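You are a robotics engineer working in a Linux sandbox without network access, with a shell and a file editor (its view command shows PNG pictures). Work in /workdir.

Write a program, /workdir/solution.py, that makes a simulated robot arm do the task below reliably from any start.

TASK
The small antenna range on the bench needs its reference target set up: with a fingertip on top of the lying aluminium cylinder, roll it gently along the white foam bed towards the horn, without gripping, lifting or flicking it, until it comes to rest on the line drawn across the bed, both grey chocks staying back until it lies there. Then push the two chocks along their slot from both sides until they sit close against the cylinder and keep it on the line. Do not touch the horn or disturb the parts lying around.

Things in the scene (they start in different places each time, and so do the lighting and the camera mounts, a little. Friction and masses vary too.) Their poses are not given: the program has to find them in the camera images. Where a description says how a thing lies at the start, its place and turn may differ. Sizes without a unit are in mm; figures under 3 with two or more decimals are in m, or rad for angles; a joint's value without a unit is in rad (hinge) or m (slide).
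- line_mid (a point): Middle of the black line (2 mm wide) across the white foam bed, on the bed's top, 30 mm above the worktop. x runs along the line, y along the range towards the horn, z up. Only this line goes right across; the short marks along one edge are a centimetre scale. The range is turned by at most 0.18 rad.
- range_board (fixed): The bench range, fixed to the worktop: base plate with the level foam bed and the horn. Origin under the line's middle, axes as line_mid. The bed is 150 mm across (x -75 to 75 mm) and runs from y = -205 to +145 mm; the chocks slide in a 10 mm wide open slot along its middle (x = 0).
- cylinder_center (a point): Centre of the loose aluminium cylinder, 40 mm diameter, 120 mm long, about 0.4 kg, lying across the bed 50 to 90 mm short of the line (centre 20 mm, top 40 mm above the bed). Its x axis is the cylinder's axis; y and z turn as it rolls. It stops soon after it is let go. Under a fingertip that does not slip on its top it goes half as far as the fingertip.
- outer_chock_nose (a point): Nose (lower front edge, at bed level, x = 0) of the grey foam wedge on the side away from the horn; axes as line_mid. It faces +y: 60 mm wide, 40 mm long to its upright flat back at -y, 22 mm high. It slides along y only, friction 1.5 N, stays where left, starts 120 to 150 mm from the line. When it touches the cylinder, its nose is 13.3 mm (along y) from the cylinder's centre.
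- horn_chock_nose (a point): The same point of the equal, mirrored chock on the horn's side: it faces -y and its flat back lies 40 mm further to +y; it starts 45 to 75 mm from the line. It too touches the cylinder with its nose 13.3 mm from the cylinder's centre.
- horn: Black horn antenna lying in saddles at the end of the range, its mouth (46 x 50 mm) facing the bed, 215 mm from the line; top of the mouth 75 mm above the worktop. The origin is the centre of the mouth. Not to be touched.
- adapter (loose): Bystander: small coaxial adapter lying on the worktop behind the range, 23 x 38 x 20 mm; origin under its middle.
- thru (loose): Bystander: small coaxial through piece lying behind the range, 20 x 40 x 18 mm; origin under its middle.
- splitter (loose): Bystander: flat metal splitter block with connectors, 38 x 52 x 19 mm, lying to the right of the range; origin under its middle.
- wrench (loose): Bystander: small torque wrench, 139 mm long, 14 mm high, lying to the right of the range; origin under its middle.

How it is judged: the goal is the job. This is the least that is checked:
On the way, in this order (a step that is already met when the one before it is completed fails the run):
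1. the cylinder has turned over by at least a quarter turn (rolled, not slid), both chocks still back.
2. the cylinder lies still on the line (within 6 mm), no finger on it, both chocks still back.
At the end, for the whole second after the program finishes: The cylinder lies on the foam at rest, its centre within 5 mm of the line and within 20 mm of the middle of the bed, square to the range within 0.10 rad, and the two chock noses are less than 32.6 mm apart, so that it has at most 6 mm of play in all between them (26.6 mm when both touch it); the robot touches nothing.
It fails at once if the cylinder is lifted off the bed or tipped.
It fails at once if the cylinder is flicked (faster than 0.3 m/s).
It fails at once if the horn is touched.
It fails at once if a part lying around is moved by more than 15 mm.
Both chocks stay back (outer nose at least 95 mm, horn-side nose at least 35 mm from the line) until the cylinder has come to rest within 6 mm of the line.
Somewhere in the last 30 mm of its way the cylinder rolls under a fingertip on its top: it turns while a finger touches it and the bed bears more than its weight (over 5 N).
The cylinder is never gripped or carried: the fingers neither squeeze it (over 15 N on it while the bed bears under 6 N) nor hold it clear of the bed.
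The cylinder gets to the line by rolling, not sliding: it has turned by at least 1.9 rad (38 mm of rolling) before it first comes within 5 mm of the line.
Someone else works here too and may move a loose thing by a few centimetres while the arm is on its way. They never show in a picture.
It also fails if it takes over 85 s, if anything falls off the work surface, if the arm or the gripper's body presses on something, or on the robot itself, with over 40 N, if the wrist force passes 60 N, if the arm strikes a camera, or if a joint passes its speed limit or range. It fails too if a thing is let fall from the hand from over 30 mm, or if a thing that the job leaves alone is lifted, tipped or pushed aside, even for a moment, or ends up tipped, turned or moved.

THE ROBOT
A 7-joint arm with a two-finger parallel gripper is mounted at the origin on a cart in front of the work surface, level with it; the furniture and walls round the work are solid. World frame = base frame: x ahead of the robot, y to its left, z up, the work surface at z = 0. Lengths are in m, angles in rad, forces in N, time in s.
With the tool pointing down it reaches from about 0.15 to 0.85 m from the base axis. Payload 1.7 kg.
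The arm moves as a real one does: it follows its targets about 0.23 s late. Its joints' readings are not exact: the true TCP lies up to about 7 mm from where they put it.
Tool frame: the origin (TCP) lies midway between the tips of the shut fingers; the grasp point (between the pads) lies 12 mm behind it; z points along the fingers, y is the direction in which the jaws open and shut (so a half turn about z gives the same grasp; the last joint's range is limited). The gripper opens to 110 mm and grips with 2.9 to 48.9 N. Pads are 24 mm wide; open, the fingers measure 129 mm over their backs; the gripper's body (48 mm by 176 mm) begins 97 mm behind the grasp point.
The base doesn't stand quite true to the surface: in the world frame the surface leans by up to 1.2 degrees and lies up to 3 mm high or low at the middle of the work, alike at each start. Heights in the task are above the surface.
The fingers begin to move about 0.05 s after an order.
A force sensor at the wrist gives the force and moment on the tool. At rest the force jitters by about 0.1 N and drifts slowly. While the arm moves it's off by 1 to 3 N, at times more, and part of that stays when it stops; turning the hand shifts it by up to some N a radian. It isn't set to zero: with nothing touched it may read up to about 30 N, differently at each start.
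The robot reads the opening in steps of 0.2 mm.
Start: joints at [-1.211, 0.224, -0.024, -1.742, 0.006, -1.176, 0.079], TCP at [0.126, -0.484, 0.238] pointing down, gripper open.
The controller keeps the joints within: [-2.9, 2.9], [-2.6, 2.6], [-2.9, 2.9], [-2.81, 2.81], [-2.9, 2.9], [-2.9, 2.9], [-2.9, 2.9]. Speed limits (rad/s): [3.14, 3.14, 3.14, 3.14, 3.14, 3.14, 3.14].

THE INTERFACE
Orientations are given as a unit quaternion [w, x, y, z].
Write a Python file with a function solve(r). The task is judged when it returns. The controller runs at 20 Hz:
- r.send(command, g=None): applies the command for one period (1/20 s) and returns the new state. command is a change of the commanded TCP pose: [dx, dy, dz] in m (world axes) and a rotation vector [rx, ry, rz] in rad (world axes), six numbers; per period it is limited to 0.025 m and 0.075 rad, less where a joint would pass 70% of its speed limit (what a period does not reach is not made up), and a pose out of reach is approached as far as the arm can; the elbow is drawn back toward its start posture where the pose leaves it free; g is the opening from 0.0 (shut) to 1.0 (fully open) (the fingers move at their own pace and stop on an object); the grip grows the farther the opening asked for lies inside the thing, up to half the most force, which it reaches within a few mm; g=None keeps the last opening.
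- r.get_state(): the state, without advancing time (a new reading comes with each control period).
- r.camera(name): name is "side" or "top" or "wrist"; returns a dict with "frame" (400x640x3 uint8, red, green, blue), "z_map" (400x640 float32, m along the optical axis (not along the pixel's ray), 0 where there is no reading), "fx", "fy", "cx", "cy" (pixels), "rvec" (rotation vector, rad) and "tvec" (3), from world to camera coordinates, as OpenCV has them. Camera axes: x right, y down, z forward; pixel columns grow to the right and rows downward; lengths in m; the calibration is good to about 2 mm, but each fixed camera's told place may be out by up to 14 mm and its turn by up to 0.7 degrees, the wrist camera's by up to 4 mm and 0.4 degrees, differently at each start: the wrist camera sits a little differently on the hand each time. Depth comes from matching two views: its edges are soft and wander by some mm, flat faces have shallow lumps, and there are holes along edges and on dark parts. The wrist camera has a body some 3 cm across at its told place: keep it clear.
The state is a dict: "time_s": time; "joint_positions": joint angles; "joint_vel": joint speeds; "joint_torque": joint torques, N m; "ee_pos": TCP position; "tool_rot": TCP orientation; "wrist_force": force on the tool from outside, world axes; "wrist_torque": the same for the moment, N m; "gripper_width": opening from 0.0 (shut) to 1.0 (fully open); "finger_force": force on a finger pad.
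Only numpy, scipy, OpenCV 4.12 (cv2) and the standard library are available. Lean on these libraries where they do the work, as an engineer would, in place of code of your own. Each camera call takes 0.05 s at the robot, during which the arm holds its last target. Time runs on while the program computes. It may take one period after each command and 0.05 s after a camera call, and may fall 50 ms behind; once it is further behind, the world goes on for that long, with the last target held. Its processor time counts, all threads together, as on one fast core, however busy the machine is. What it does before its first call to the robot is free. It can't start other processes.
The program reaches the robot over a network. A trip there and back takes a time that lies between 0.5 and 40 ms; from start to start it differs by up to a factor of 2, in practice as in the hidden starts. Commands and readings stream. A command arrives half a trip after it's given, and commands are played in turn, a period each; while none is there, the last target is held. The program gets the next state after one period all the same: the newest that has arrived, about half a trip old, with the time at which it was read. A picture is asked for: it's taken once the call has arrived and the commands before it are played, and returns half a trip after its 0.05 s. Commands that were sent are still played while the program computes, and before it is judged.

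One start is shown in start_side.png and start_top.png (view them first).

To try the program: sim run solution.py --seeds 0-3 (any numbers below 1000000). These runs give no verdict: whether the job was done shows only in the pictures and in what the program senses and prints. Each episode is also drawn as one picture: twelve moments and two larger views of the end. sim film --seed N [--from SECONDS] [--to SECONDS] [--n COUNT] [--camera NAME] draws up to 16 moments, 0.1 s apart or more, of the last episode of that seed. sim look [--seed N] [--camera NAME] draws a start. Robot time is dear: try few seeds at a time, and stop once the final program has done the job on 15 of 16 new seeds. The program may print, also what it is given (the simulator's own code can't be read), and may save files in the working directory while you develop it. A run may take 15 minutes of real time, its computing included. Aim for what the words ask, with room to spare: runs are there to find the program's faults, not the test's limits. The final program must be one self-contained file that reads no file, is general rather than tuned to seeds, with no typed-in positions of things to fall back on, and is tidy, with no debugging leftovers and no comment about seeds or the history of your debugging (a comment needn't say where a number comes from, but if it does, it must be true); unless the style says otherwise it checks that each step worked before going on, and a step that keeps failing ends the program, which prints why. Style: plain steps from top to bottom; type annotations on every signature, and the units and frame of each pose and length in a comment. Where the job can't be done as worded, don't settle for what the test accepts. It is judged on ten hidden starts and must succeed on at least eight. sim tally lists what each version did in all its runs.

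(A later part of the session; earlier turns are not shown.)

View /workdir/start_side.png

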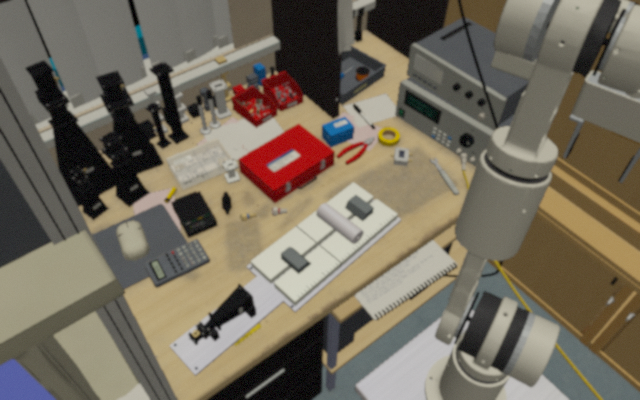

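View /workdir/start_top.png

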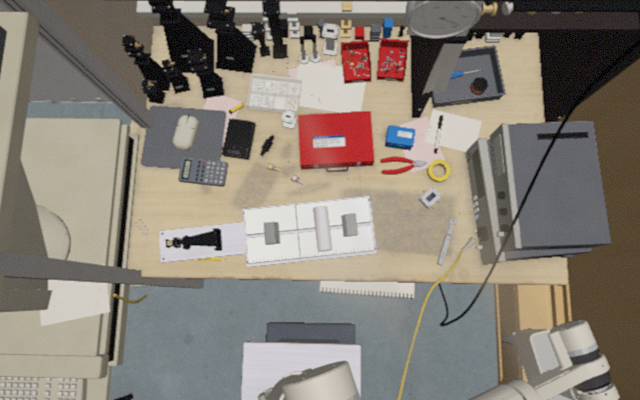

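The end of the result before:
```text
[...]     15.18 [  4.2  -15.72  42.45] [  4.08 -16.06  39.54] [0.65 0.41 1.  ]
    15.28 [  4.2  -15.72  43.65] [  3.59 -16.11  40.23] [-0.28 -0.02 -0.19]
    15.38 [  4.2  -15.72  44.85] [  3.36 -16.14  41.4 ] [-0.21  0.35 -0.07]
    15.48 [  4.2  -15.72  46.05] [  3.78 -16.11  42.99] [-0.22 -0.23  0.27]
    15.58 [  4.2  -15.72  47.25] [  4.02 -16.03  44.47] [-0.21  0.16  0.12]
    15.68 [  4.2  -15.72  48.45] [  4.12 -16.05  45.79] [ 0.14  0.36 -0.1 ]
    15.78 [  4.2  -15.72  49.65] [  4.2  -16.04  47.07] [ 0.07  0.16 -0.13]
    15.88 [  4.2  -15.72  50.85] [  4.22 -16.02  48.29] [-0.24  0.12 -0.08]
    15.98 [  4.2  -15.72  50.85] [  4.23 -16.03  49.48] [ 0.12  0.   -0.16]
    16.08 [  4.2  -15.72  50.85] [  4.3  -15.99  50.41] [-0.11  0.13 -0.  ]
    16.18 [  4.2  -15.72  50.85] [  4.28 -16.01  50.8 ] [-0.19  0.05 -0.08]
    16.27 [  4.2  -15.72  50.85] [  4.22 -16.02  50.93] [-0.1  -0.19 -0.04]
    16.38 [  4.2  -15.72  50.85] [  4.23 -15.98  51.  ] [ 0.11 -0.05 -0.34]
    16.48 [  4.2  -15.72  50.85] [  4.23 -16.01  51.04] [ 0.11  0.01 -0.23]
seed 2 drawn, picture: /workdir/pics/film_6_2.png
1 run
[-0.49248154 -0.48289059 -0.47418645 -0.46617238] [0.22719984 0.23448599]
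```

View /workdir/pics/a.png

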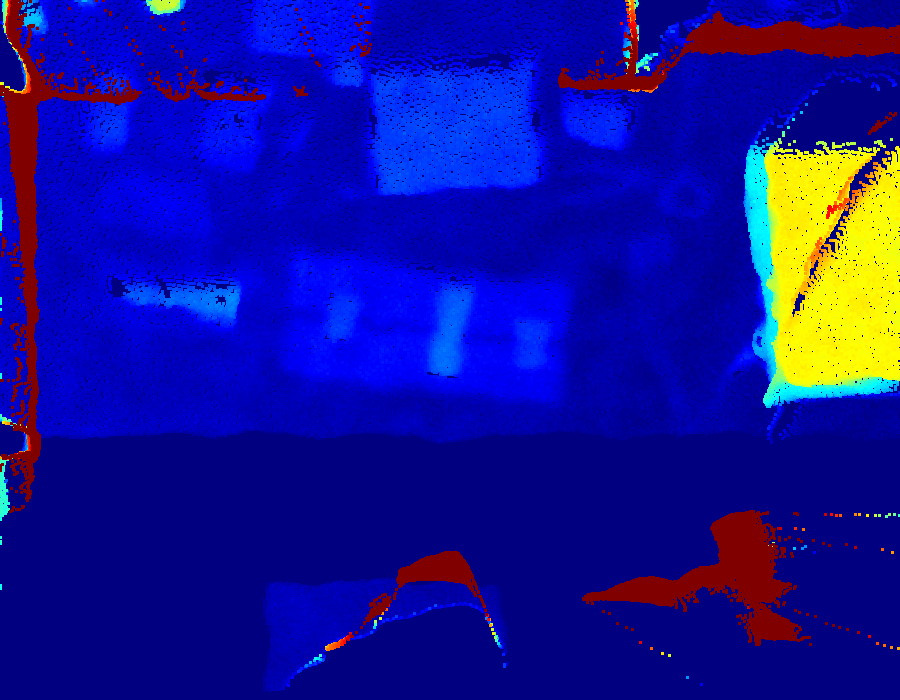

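```bash
cd /workdir; cat > solution.py <<'E'
"""Roll the reference cylinder onto the line with a fingertip, then chock it.

Lengths are in m, angles in rad, forces in N and times in s. Frames:
  world  the robot's base frame
  range  origin at the middle of the line on top of the bed, x along the line,
         y towards the horn, z up
  tool   origin at the TCP, z along the fingers, y along the jaws' travel
The hand stays shut and upright. It rolls with the fingertip's long, unbroken side along
the range, and surveys and pushes with its jaws along the range, where the wrist camera
overlooks the whole bed.
"""
from dataclasses import dataclass
from typing import Any, Callable, TypeVar

import cv2
import numpy as np
from scipy import ndimage
from scipy.optimize import least_squares
from scipy.spatial.transform import Rotation

Array = np.ndarray
Result = TypeVar("Result")

# Sizes of the things (m, range frame).
BED_WIDTH = 0.150
BED_Y = (-0.205, 0.145)
BED_HEIGHT = 0.030              # above the worktop
RADIUS = 0.020
CYLINDER_LENGTH = 0.120
CHOCK_WIDTH = 0.060
CHOCK_LENGTH = 0.040
CHOCK_HEIGHT = 0.022
NOSE_AT_TOUCH = 0.0133          # chock nose to cylinder centre
OUTER, HORN_SIDE = -1, 1        # sign of y on a chock's side

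# The shut fingertip (m, tool frame) and the hand's turn about the range's z (rad).
TIP_HALF_X = 0.012
TIP_HALF_Y = 0.0095
JAWS_ALONG, JAWS_ACROSS = 0.0, np.pi / 2

# Places and heights of the fingertip (m, range frame).
APPROACH = (0.0, -0.03, 0.19)
OVERVIEW = (-0.02, -0.02, 0.09)  # the fingers hide little of the bed from here
TRAVEL_Z = 0.060                # clear of everything on the bed
HOVER_Z = 0.047                 # just clear of the cylinder
PUSH_Z = 0.010
PUSH_X = -0.004                 # leaves more of the chock's back in the camera's view

ROLL_PER_STROKE = 0.017         # m; the cylinder's top stays under the flat of the tip
PRESS = 6.0                     # N on the cylinder while rolling
PRESS_GAIN = 1.5e-5             # m per period and N of error
BUMP = 8.0                      # N that ends a guarded move
ON_LINE = 0.0012                # m from the line at which rolling ends
CHOCK_GAP = 0.0002              # m aimed for between a chock and the cylinder
CHOCK_TOLERANCE = 0.0005        # m

PERIOD = 0.05                   # s
GRID = 0.00025                  # m between samples along y when tracing an outline


class StepFailed(Exception):
    """A step did not work; the message says why."""


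@dataclass
class Pose:
    """A frame in the world."""
    origin: Array               # m, world
    axes: Array                 # columns: its x, y and z in the world

    def to_world(self, points: Array) -> Array:
        return np.asarray(points) @ self.axes.T + self.origin

    def to_local(self, points: Array) -> Array:
        return (np.asarray(points) - self.origin) @ self.axes


@dataclass
class Cylinder:
    """Where the cylinder lies."""
    x: float                    # centre, m, range frame
    y: float
    skew: float                 # rad, turn of its axis from the line about z

    def nose_at_touch(self, side: int) -> float:
        """y (m, range frame) of that side's chock nose when the chock just touches."""
        reach = NOSE_AT_TOUCH + abs(self.skew) * CHOCK_WIDTH / 2
        return self.y - self.skew * self.x + side * reach


# -------------------------------------------------------------------------------- vision

class Picture:
    """One camera shot, with a point (m, world) for each pixel that has a depth."""

    def __init__(self, shot: dict[str, Any], ignored: Array | None = None) -> None:
        self.shot = shot
        self.ignored = np.zeros(shot["z_map"].shape, bool) if ignored is None else ignored
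        self.grey = cv2.cvtColor(shot["frame"], cv2.COLOR_RGB2GRAY).astype(np.float32)
        self.grey[self.ignored] = np.nan
        axes = Rotation.from_rotvec(shot["rvec"]).as_matrix().T
        self.camera = Pose(-axes @ shot["tvec"], axes)
        self.pixels = row, col = np.nonzero((shot["z_map"] > 0) & ~self.ignored)
        z = shot["z_map"][self.pixels]
        self.points = self.camera.to_world(np.column_stack(
            [(col - shot["cx"]) / shot["fx"] * z, (row - shot["cy"]) / shot["fy"] * z, z]))

    def region(self, chosen: Array, margin: int = 0) -> Array:
        """The pixels of the chosen points, without specks or holes, widened by margin (px)."""
        mask = np.zeros(self.grey.shape, np.uint8)
        mask[self.pixels] = chosen
        mask = cv2.morphologyEx(cv2.medianBlur(mask, 3), cv2.MORPH_CLOSE, np.ones((9, 9), np.uint8))
        return cv2.dilate(mask, np.ones((2 * margin + 1,) * 2, np.uint8)) > 0

    def grey_at(self, points: Array, hidden: Array | bool = False) -> Array:
        """Brightness where a grid of points (m, world) shows; NaN where it is out of sight."""
        p = self.camera.to_local(points)
        col = p[..., 0] / p[..., 2] * self.shot["fx"] + self.shot["cx"]
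        row = p[..., 1] / p[..., 2] * self.shot["fy"] + self.shot["cy"]
        grey = np.where(hidden, np.nan, self.grey)
        return ndimage.map_coordinates(grey, [row, col], order=1, cval=np.nan)


def fit_plane(points: Array) -> Array:
    """(a, b, c) of the plane z = a x + b y + c that most of the points (m, world) lie on."""
    if len(points) < 500:
        raise StepFailed("too few depth readings on a flat face")
    points = points[::len(points) // 3000 + 1]
    design = np.column_stack([points[:, :2], np.ones(len(points))])
    return least_squares(lambda k: design @ k - points[:, 2], [0.0, 0.0, np.median(points[:, 2])],
                         jac=lambda k: design, loss="cauchy", f_scale=0.002).x


def fit_line(xs: Array, ys: Array, what: str) -> tuple[float, float]:
    """Slope, and y at x = 0 (m), of the straight line through most of the points (m)."""
    seen = np.isfinite(ys)
    if seen.sum() < 12:
        raise StepFailed(f"{what} does not show")
    millimetres = np.column_stack([xs, ys])[seen].astype(np.float32) * 1000
    dx, dy, x0, y0 = cv2.fitLine(millimetres, cv2.DIST_HUBER, 0.3, 0.001, 0.001).ravel()
    return float(dy / dx), float(y0 - x0 * dy / dx) / 1000


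def on_plane(plane: Array, xy: Array, yaw: float) -> Pose:
    """The frame lying on the plane at xy (m, world), turned by yaw (rad) about its normal."""
    z = np.array([-plane[0], -plane[1], 1.0])
    z /= np.linalg.norm(z)
    y = np.cross(z, [np.cos(yaw), np.sin(yaw), 0.0])
    y /= np.linalg.norm(y)
    return Pose(np.append(xy, plane[:2] @ xy + plane[2]), np.column_stack([np.cross(y, z), y, z]))


def trace(picture: Picture, frame: Pose, xs: Array, guess: Array | float, reach: float,
          rise: int, hidden: Array | bool = False) -> Array:
    """Follow a feature that runs across the range, as it shows against the bed's plane.

    For each x returns the feature's y within reach of the guess (all m, range frame), or
    NaN where it does not show. rise is 1 or -1 for an edge that gets brighter or darker
    along y, and 0 for a thin dark line.
    """
    ys = np.broadcast_to(guess, xs.shape)[:, None] + np.arange(-reach, reach, GRID)
    grid = np.stack(np.broadcast_arrays(xs[:, None], ys, 0.0), axis=-1)
    grey = picture.grey_at(frame.to_world(grid), hidden)
    sigma, order, scale, faintest = (2.0, 1, 2.0 * rise, 0.02) if rise else (4.0, 2, 16.0, 0.08)
    response = scale * ndimage.gaussian_filter(grey, (1, sigma), (0, order), mode="nearest",
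                                               radius=(1, 16))
    rows, best = np.arange(len(xs)), response.argmax(axis=1)
    return np.where(response[rows, best] > faintest * grey.max(axis=1), ys[rows, best], np.nan)


def find_bed(picture: Picture) -> Pose:
    """The range frame to some mm, from the bed's outline: a pale slab on the worktop."""
    points = picture.points
    worktop = fit_plane(points[(np.abs(points[:, 2]) < 0.025)
                               & (np.linalg.norm(points[:, :2], axis=1) < 0.85)])
    height = points[:, 2] - points[:, :2] @ worktop[:2] - worktop[2]
    saturation = cv2.cvtColor(picture.shot["frame"], cv2.COLOR_RGB2HSV)[..., 1][picture.pixels]
    raised = (height > 0.7 * BED_HEIGHT) & (height < BED_HEIGHT + 2.5 * RADIUS) & (saturation < 90)
    mask = cv2.morphologyEx(picture.region(raised).astype(np.uint8), cv2.MORPH_OPEN,
                            np.ones((9, 9), np.uint8))
    label = cv2.connectedComponents(mask)[1][picture.pixels] * raised
    boxes = [cv2.minAreaRect(points[label == n, :2].astype(np.float32))
             for n in np.flatnonzero(np.bincount(label) > 1000) if n > 0]
    misfits = [abs(min(size) - BED_WIDTH) + abs(max(size) - np.ptp(BED_Y)) for _, size, _ in boxes]
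    if not boxes or min(misfits) > 0.06:
        raise StepFailed("the foam bed is not in the picture")
    centre, _, degrees = boxes[int(np.argmin(misfits))]
    bed = on_plane(worktop + [0, 0, BED_HEIGHT], np.array(centre),
                   np.radians((degrees + 45) % 90 - 45))
    return Pose(bed.to_world([0, -np.mean(BED_Y), 0]), bed.axes)


def level_on_bed(picture: Picture, frame: Pose) -> Pose:
    """The range frame, laid on the bed's top as this picture's depth has it."""
    x, y, z = frame.to_local(picture.points).T
    foam = ((np.abs(z) < 0.008) & (np.abs(x) > 0.012) & (np.abs(x) < BED_WIDTH / 2 - 0.008)
            & (y > BED_Y[0] + 0.01) & (y < BED_Y[1] - 0.01))
    yaw = np.arctan2(frame.axes[1, 0], frame.axes[0, 0])
    return on_plane(fit_plane(picture.points[foam]), frame.origin[:2], yaw)


def trace_line(picture: Picture, frame: Pose, reach: float) -> tuple[Array, Array]:
    """x and y (m, range frame) along the black line; y is NaN where something hides it."""
    xs = np.arange(-0.062, BED_WIDTH / 2 - 0.002, 0.001)    # short of the scale marks
    hidden = picture.region(frame.to_local(picture.points)[:, 2] > 0.012, margin=2)
    return xs, trace(picture, frame, xs, 0.0, reach, 0, hidden)


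def align_with_line(picture: Picture, frame: Pose) -> Pose:
    """The range frame, levelled, then shifted and turned onto the uncovered line."""
    frame = level_on_bed(picture, frame)
    slope, offset = fit_line(*trace_line(picture, frame, 0.013), "the line")
    turn = Rotation.from_euler("z", np.arctan(slope)).as_matrix()
    return Pose(frame.to_world([0, offset, 0]), frame.axes @ turn)


def refresh(picture: Picture, frame: Pose) -> Pose:
    """The range frame, levelled, and shifted onto the line if a piece of that shows."""
    frame = level_on_bed(picture, frame)
    ys = trace_line(picture, frame, 0.005)[1]
    ys = ys[np.isfinite(ys)]
    print("   dbg line", len(ys), np.round(np.median(ys) * 1000, 2) if len(ys) else None)
    return Pose(frame.to_world([0, np.median(ys), 0]), frame.axes) if len(ys) >= 4 else frame


def find_cylinder(picture: Picture, frame: Pose) -> Cylinder:
    """The cylinder: roughly from the depth of its top, then exactly from its two outlines."""
    points = frame.to_local(picture.points)
    x, y, z = points.T
    top = points[(z > 1.6 * RADIUS) & (z < 2.2 * RADIUS) & (np.abs(x) < 0.1)
                 & (y > BED_Y[0]) & (y < BED_Y[1])]
    if len(top) < 300:
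        raise StepFailed("the cylinder is not on the bed")
    top = top[np.abs(top[:, 1] - np.median(top[:, 1])) < 1.3 * RADIUS]
    near_end, far_end = np.percentile(top[:, 0], [1, 99])   # the hand may hide the near one
    top = top[::len(top) // 1000 + 1]
    slope, offset = least_squares(
        lambda k: np.hypot(top[:, 1] - k[0] * top[:, 0] - k[1], top[:, 2] - RADIUS) - RADIUS,
        [0.0, np.median(top[:, 1])], loss="cauchy", f_scale=0.001).x

    # Seen from the camera, the axis lies midway in angle between the two outlines.
    eye = frame.to_local(picture.camera.origin)
    drop = eye[2] - RADIUS
    xs = np.arange(near_end + 0.006, far_end - 0.006, 0.001)
    xs_on_bed = eye[0] + (xs - eye[0]) * eye[2] / drop
    bearing = np.arctan2(slope * xs + offset - eye[1], drop)
    half_width = np.arcsin(RADIUS * np.cos(bearing) / drop)
    sights = []
    for side in (-1, 1):
        guess = eye[1] + eye[2] * np.tan(bearing + side * half_width)
        outline = trace(picture, frame, xs_on_bed, guess, 0.003, side)
        sights.append(np.arctan2(outline - eye[1], eye[2]))
    ys = eye[1] + drop * np.tan((sights[0] + sights[1]) / 2)
    ys[np.abs((sights[1] - sights[0]) / (2 * half_width) - 1) > 0.03] = np.nan
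    print("   dbg depth", round(slope, 4), round((offset)*1000, 2), "rows", np.isfinite(ys).sum(), len(xs), "width", np.nanmedian((sights[1] - sights[0]) / (2 * half_width)).round(3))
    slope, offset = fit_line(xs, ys, "the cylinder's outline")
    centre_x = far_end - CYLINDER_LENGTH / 2
    print("   dbg cyl", round(slope, 4), round(offset*1000,2), round(centre_x*1000,1))
    return Cylinder(centre_x, slope * centre_x + offset, np.arctan(slope))


def find_chock(picture: Picture, frame: Pose, side: int, cylinder: Cylinder) -> float:
    """y of a chock's nose (m, range frame), from the outline of its flat back."""
    xs = np.arange(0.014, CHOCK_WIDTH / 2 - 0.003, 0.001)   # beside the fingers
    x, y, z = frame.to_local(picture.points).T
    top = ((np.abs(z - CHOCK_HEIGHT) < 0.004) & (x > xs[0]) & (x < xs[-1])
           & (side * (y - cylinder.y) > RADIUS + 0.003) & (y > BED_Y[0]) & (y < BED_Y[1]))
    if top.sum() < 60:
        raise StepFailed("a chock is not on the bed")
    back = side * np.percentile(side * y[top], 97)

    # The outline is the back's top edge from in front of it, its bottom edge from behind.
    eye = frame.to_local(picture.camera.origin)
    edge_z = CHOCK_HEIGHT if side * (back - eye[1]) > 0 else 0.0
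    scale = eye[2] / (eye[2] - edge_z)
    outline = trace(picture, frame, eye[0] + (xs - eye[0]) * scale,
                    eye[1] + (back - eye[1]) * scale, 0.006, side)
    if np.isfinite(outline).sum() < 5:
        raise StepFailed("a chock's back does not show")
    print("   dbg chock", round(back*1000,2), round((eye[1] + (np.nanmedian(outline) - eye[1]) / scale)*1000,2), np.isfinite(outline).sum())
    return eye[1] + (np.nanmedian(outline) - eye[1]) / scale - side * CHOCK_LENGTH


def find_hand(picture: Picture, tool: Pose) -> tuple[Array, Array]:
    """The shut fingertip's middle as the wrist camera sees it (m, tool frame), and the
    pixels that the hand covers.

    The camera's mounting error shifts fingers and scene alike, so steering this point
    in place of the TCP cancels it.
    """
    x, y, z = tool.to_local(picture.points).T
    fingers = (np.abs(x) < 0.03) & (np.abs(y) < 0.025) & (z > -0.045) & (z < -0.012)
    if fingers.sum() < 200:
        raise StepFailed("the fingers do not show")
    tip = [np.median(x[fingers]) - TIP_HALF_X, np.mean(np.percentile(y[fingers], [10, 90])), 0.0]
    return np.array(tip), picture.region(z < 0.015, margin=3)


# -------------------------------------------------------------------------------- motion

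def smooth_shares(seconds: float) -> Array:
    """The share of a move to make in each period, starting and ending softly."""
    periods = max(int(np.ceil(seconds / PERIOD)), 4)
    return -np.diff(np.cos(np.linspace(0, np.pi, periods + 1))) / 2


class Arm:
    """Steers the shut fingertip and keeps track of the commanded pose."""

    def __init__(self, robot: Any) -> None:
        self.robot = robot
        self.state = robot.get_state()
        self.target = self.tool()               # commanded TCP pose, world
        self.tip_in_tool = np.zeros(3)          # m, tool frame
        self.hand_pixels: Array | None = None   # in the wrist picture

    def tool(self) -> Pose:
        """The measured TCP pose."""
        turn = Rotation.from_quat(np.roll(self.state["tool_rot"], -1))
        return Pose(np.array(self.state["ee_pos"]), turn.as_matrix())

    def tip(self, frame: Pose) -> Array:
        """The measured fingertip (m, in frame)."""
        return frame.to_local(self.tool().to_world(self.tip_in_tool))

    def aim(self, frame: Pose) -> Array:
        """The commanded fingertip (m, in frame)."""
        return frame.to_local(self.target.to_world(self.tip_in_tool))

    def step(self, shift: Array, turn: Array = np.zeros(3)) -> Array:
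        """One period: shift (m) and turn (rotation vector, rad) the target in world axes.
        Returns the wrist force (N, world)."""
        self.state = self.robot.send(np.concatenate([shift, turn]), 0.0)
        self.target = Pose(self.target.origin + shift,
                           Rotation.from_rotvec(turn).as_matrix() @ self.target.axes)
        return np.array(self.state["wrist_force"])

    def wait(self, seconds: float) -> Array:
        """Hold the target; returns the wrist force at the end (N, world)."""
        forces = [self.step(np.zeros(3)) for _ in range(round(seconds / PERIOD))]
        return np.mean(forces[-3:], axis=0)

    def move(self, frame: Pose, tip: Array, speed: float, hand_turn: float) -> None:
        """Send the fingertip straight to tip (m, in frame) at a mean speed (m/s), with the
        hand upright and turned by hand_turn (rad) about the frame's z."""
        axes = frame.axes @ Rotation.from_euler("xz", [np.pi, hand_turn]).as_matrix()
        shift = frame.to_world(tip) - axes @ self.tip_in_tool - self.target.origin
        turn = Rotation.from_matrix(axes @ self.target.axes.T).as_rotvec()
        for share in smooth_shares(max(np.linalg.norm(shift) / speed, np.linalg.norm(turn) / 0.8)):
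            self.step(share * shift, share * turn)

    def nudge(self, frame: Pose, shift: Array, speed: float, rest: Array | None = None) -> None:
        """Shift the fingertip (m, in frame) at a mean speed (m/s). Given the wrist force at
        rest (N, world), it backs off and fails if it bumps into something."""
        start = self.target.origin
        shift = frame.axes @ shift
        for share in smooth_shares(np.linalg.norm(shift) / speed):
            force = self.step(share * shift)
            if rest is not None and np.linalg.norm(force - rest) > BUMP:
                self.step(self.tool().origin - self.target.origin)
                self.nudge(frame, (start - self.target.origin) @ frame.axes, speed)
                raise StepFailed("the fingertip bumped into something")

    def look(self, measure: Callable[[Picture], Result]) -> Result:
        """Measure in a wrist picture once the arm has caught up with its target."""
        self.wait(0.5)
        return keep_trying(lambda: measure(Picture(self.robot.camera("wrist"), self.hand_pixels)))


def keep_trying(action: Callable[[], Result], tries: int = 3) -> Result:
    """The result of the first try that works; the last try's failure is passed on."""
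    for _ in range(tries - 1):
        try:
            return action()
        except StepFailed as failure:
            print(f"trying again: {failure}")
    return action()


# --------------------------------------------------------------------------------- steps

def look_at_cylinder(arm: Arm, frame: Pose) -> tuple[Pose, Cylinder]:
    """The refreshed range frame and the cylinder in it."""
    def measure(picture: Picture) -> tuple[Pose, Cylinder]:
        fresh = refresh(picture, frame)
        return fresh, find_cylinder(picture, fresh)
    return arm.look(measure)


def look_at_chocks(arm: Arm, frame: Pose, *sides: int) -> tuple[Pose, Cylinder, list[float]]:
    """The refreshed range frame, the cylinder and those chocks' noses (y, m, range frame)."""
    def measure(picture: Picture) -> tuple[Pose, Cylinder, list[float]]:
        fresh = refresh(picture, frame)
        cylinder = find_cylinder(picture, fresh)
        return fresh, cylinder, [find_chock(picture, fresh, side, cylinder) for side in sides]
    return arm.look(measure)


def locate_range(arm: Arm) -> Pose:
    """Find the range from above, go there, and fix its frame with the wrist camera."""
    frame = keep_trying(lambda: find_bed(Picture(arm.robot.camera("top"))))
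    arm.move(frame, APPROACH, 0.22, JAWS_ALONG)
    arm.move(frame, OVERVIEW, 0.15, JAWS_ALONG)
    arm.tip_in_tool, arm.hand_pixels = arm.look(lambda picture: find_hand(picture, arm.tool()))
    return arm.look(lambda picture: align_with_line(picture, find_bed(picture)))


def next_roll(y: float) -> float:
    """How far (m, along y) to roll a cylinder lying at y (m, range frame) in one stroke."""
    return -y / max(np.ceil(abs(y) / ROLL_PER_STROKE), 1)


def stroke(arm: Arm, frame: Pose, cylinder: Cylinder, roll: float, clearance: float) -> None:
    """Roll the cylinder by roll (m) under the fingertip, feeling for its top from
    clearance (m) above it.

    The tip goes twice as far as the cylinder, so it sets down half the roll behind the top
    and ends as far ahead of it.
    """
    ahead = np.array([-np.sin(cylinder.skew), np.cos(cylinder.skew), 0.0])
    up = frame.axes[:, 2]
    start = np.array([cylinder.x, cylinder.y, 2 * RADIUS + clearance]) - ahead * roll / 2
    rest = arm.wait(PERIOD)
    arm.move(frame, start, 0.02, JAWS_ACROSS)

    force = arm.wait(0.2)
    while (force - rest) @ up < 2.0:
        if arm.aim(frame)[2] < 2 * RADIUS - 0.008:
            raise StepFailed("the fingertip did not meet the cylinder's top")
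        force = arm.step(-up * 0.003 * PERIOD)
    arm.tip_in_tool[2] += arm.tip(frame)[2] - 2 * RADIUS    # the touch shows the tip's height

    pause = np.zeros(6)
    for share in np.concatenate([pause, smooth_shares(max(2 * abs(roll) / 0.022, 0.6)), pause]):
        pressing = (force - rest) @ up
        if pressing > 25.0:
            raise StepFailed("the fingertip pressed too hard on the cylinder")
        force = arm.step(frame.axes @ ahead * 2 * roll * share + up * PRESS_GAIN * (pressing - PRESS))


def roll_to_line(arm: Arm, frame: Pose) -> None:
    """Roll the cylinder onto the line in short strokes, measuring it after each one."""
    frame, cylinder = look_at_cylinder(arm, frame)
    arm.move(frame, [cylinder.x, cylinder.y, TRAVEL_Z], 0.1, JAWS_ACROSS)
    frame = arm.look(lambda picture: align_with_line(picture, frame))
    frame, cylinder = look_at_cylinder(arm, frame)
    clearance = HOVER_Z - 2 * RADIUS
    for _ in range(10):
        print(f"{arm.state['time_s']:.1f} s: cylinder {cylinder.y * 1000:+.1f} mm from the line")
        if abs(cylinder.y) < ON_LINE:
            return
        roll = next_roll(cylinder.y)
        try:
            stroke(arm, frame, cylinder, roll, clearance)
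        finally:
            arm.nudge(frame, [0, 0, HOVER_Z - arm.aim(frame)[2]], 0.025)
        clearance = 0.0015
        expected = cylinder.y + roll
        arm.move(frame, [cylinder.x, expected - next_roll(expected) / 2, HOVER_Z], 0.05, JAWS_ACROSS)
        frame, cylinder = look_at_cylinder(arm, frame)
    raise StepFailed("the cylinder does not roll onto the line")


def push_chock(arm: Arm, frame: Pose, side: int, nose: float) -> None:
    """Push a chock, last seen with its nose at y = nose (m, range frame), up to the cylinder."""
    standoff = 0.010            # m from the fingertip to the chock's back while coming down
    for _ in range(3):
        behind = nose + side * (CHOCK_LENGTH + TIP_HALF_Y + standoff)
        arm.move(frame, [PUSH_X, behind, HOVER_Z + 0.005], 0.14, JAWS_ALONG)
        expected = nose
        frame, cylinder, (nose,) = look_at_chocks(arm, frame, side)
        if abs(nose - expected) < standoff / 2:
            break
    else:
        raise StepFailed("a chock does not stay where it was seen")
    rest = arm.wait(PERIOD)
    arm.nudge(frame, [0, 0, PUSH_Z - arm.aim(frame)[2]], 0.045, rest)

    try:
        # Most of the way in one go, then the rest as the camera measures it.
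        short = cylinder.nose_at_touch(side) + side * (0.004 + CHOCK_LENGTH + TIP_HALF_Y)
        arm.nudge(frame, [0, short - arm.aim(frame)[1], 0], 0.05, rest)
        for _ in range(5):
            frame, cylinder, (nose,) = look_at_chocks(arm, frame, side)
            gap = side * (nose - cylinder.nose_at_touch(side))
            print(f"{arm.state['time_s']:.1f} s: chock {gap * 1000:+.1f} mm from the cylinder")
            if gap < CHOCK_GAP + CHOCK_TOLERANCE:
                return
            arm.nudge(frame, [0, -side * (gap - CHOCK_GAP), 0], 0.008, rest)
        raise StepFailed("a chock does not close up to the cylinder")
    finally:
        arm.nudge(frame, [0, side * 0.006, 0], 0.02)
        arm.nudge(frame, [0, 0, TRAVEL_Z - arm.aim(frame)[2]], 0.08)


def survey(arm: Arm, frame: Pose) -> tuple[Pose, Cylinder, list[float]]:
    """From the overview: range frame, cylinder, outer and horn-side nose (y, m, range frame)."""
    arm.move(frame, OVERVIEW, 0.1, JAWS_ALONG)
    return look_at_chocks(arm, frame, OUTER, HORN_SIDE)


def set_up_target(arm: Arm) -> None:
    """The whole job, step by step."""
    # 1. Find the range.
    frame = locate_range(arm)

    # 2. Roll the cylinder onto the line and see that it has stayed there.
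    for _ in range(2):
        roll_to_line(arm, frame)
        frame, cylinder, noses = survey(arm, frame)
        if abs(cylinder.y) < 0.003:
            break
    else:
        raise StepFailed("the cylinder does not stay on the line")

    # 3. Push both chocks up to it.
    for side, nose in zip((OUTER, HORN_SIDE), noses):
        push_chock(arm, frame, side, nose)

    # 4. Check the result, with the hand clear of everything.
    frame, cylinder, (outer, horn_side) = survey(arm, frame)
    play = horn_side - outer - 2 * NOSE_AT_TOUCH
    result = (f"cylinder {cylinder.y * 1000:+.1f} mm from the line, {cylinder.x * 1000:+.1f} mm from "
              f"the middle, {cylinder.skew:+.3f} rad from square, play {play * 1000:.1f} mm")
    if abs(cylinder.y) > 0.005 or abs(cylinder.x) > 0.02 or abs(cylinder.skew) > 0.1 or play > 0.006:
        raise StepFailed(f"out of tolerance: {result}")
    print(f"done: {result}")


def solve(r: Any) -> None:
    """Set up the reference target, or print why that failed."""
    try:
        set_up_target(Arm(r))
    except StepFailed as failure:
        print(f"stopped: {failure}")
E
cat > wrap.py <<'E'

import pickle, time as _t
_solve=solve
def solve(r):
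    log=[];pics=[]
    class W:
        def get_state(s): return r.get_state()
        def camera(s,n):
            c=r.camera(n); pics.append((n,r.get_state(),c)); return c
        def send(s,c,g):
            st=r.send(c,g); log.append(np.r_[st['time_s'],c[:3],st['ee_pos'],st['wrist_force']]); return st
    try: _solve(W())
    finally:
        tag="%.4f"%pics[0][2]['tvec'][0]; print("tag",tag)
        pickle.dump((pics,np.array(log)),open("d/run%s.pkl"%tag,"wb"))
E
cat solution.py wrap.py > t.py; sim run t.py --seeds 3
```

```text
seed 3: ran (34.92 s, 0.06 s of it while the program computed)
  peaks (forces smoothed over 0.04 s; joint_speed as a share of its limit): {'wrist_N': 10.24, 'joint_speed': 0.4}
  printed:
    /workdir/t.py:255: RuntimeWarning: All-NaN slice encountered
      print("   dbg depth", round(slope, 4), round((offset)*1000, 2), "rows", np.isfinite(ys).sum(), len(xs), "width", np.nanmedian((sights[1] - sights[0]) / (2 * half_width)).round(3))
       dbg line 125 0.0
       dbg depth 0.0008 -52.09 rows 79 101 width 0.988
       dbg cyl 0.0075 -52.5 0.1
       dbg line 124 0.0
       dbg depth 0.0065 -52.68 rows 64 104 width 0.989
       dbg cyl 0.0079 -52.85 -0.4
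    8.1 s: cylinder -52.9 mm from the line
       dbg line 124 0.25
       dbg depth 0.0072 -39.42 rows 66 104 width 0.994
       dbg cyl 0.0072 -39.54 -0.7
    15.7 s: cylinder -39.5 mm from the line
       dbg line 124 0.0
       dbg depth 0.0057 -26.65 rows 66 104 width 0.985
       dbg cyl 0.0084 -26.47 -0.5
    20.1 s: cylinder -26.5 mm from the line
       dbg line 0 None
       dbg depth 0.0054 -13.72 rows 66 103 width 0.984
       dbg cyl 0.0087 -13.96 -0.6
    24.5 s: cylinder -14.0 mm from the line
       dbg line 0 None
       dbg depth 0.0079 -0.34 rows 62 104 width 0.984
       dbg cyl 0.0086 -0.18 -0.3
    28.9 s: cylinder -0.2 mm from the line
       dbg line 6 0.0
       dbg depth 0.0176 -0.76 rows 77 101 width 0.994
       dbg cyl 0.0062 -0.42 -0.9
       dbg chock -177.16 -179.22 13
       dbg chock 90.28 91.42 13
       dbg line 10 -1.25
       dbg depth 0.005 0.33 rows 0 102 width nan
    trying again: the cylinder's outline does not show
       dbg line 10 -1.25
       dbg depth 0.0063 0.37 rows 0 101 width nan
    trying again: the cylinder's outline does not show
       dbg line 10 -1.25
       dbg depth 0.0016 0.22 rows 0 102 width nan
    stopped: the cylinder's outline does not show
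    tag -0.0523
seed 3 drawn, picture: /workdir/pics/film_7_3.png
1 run
```

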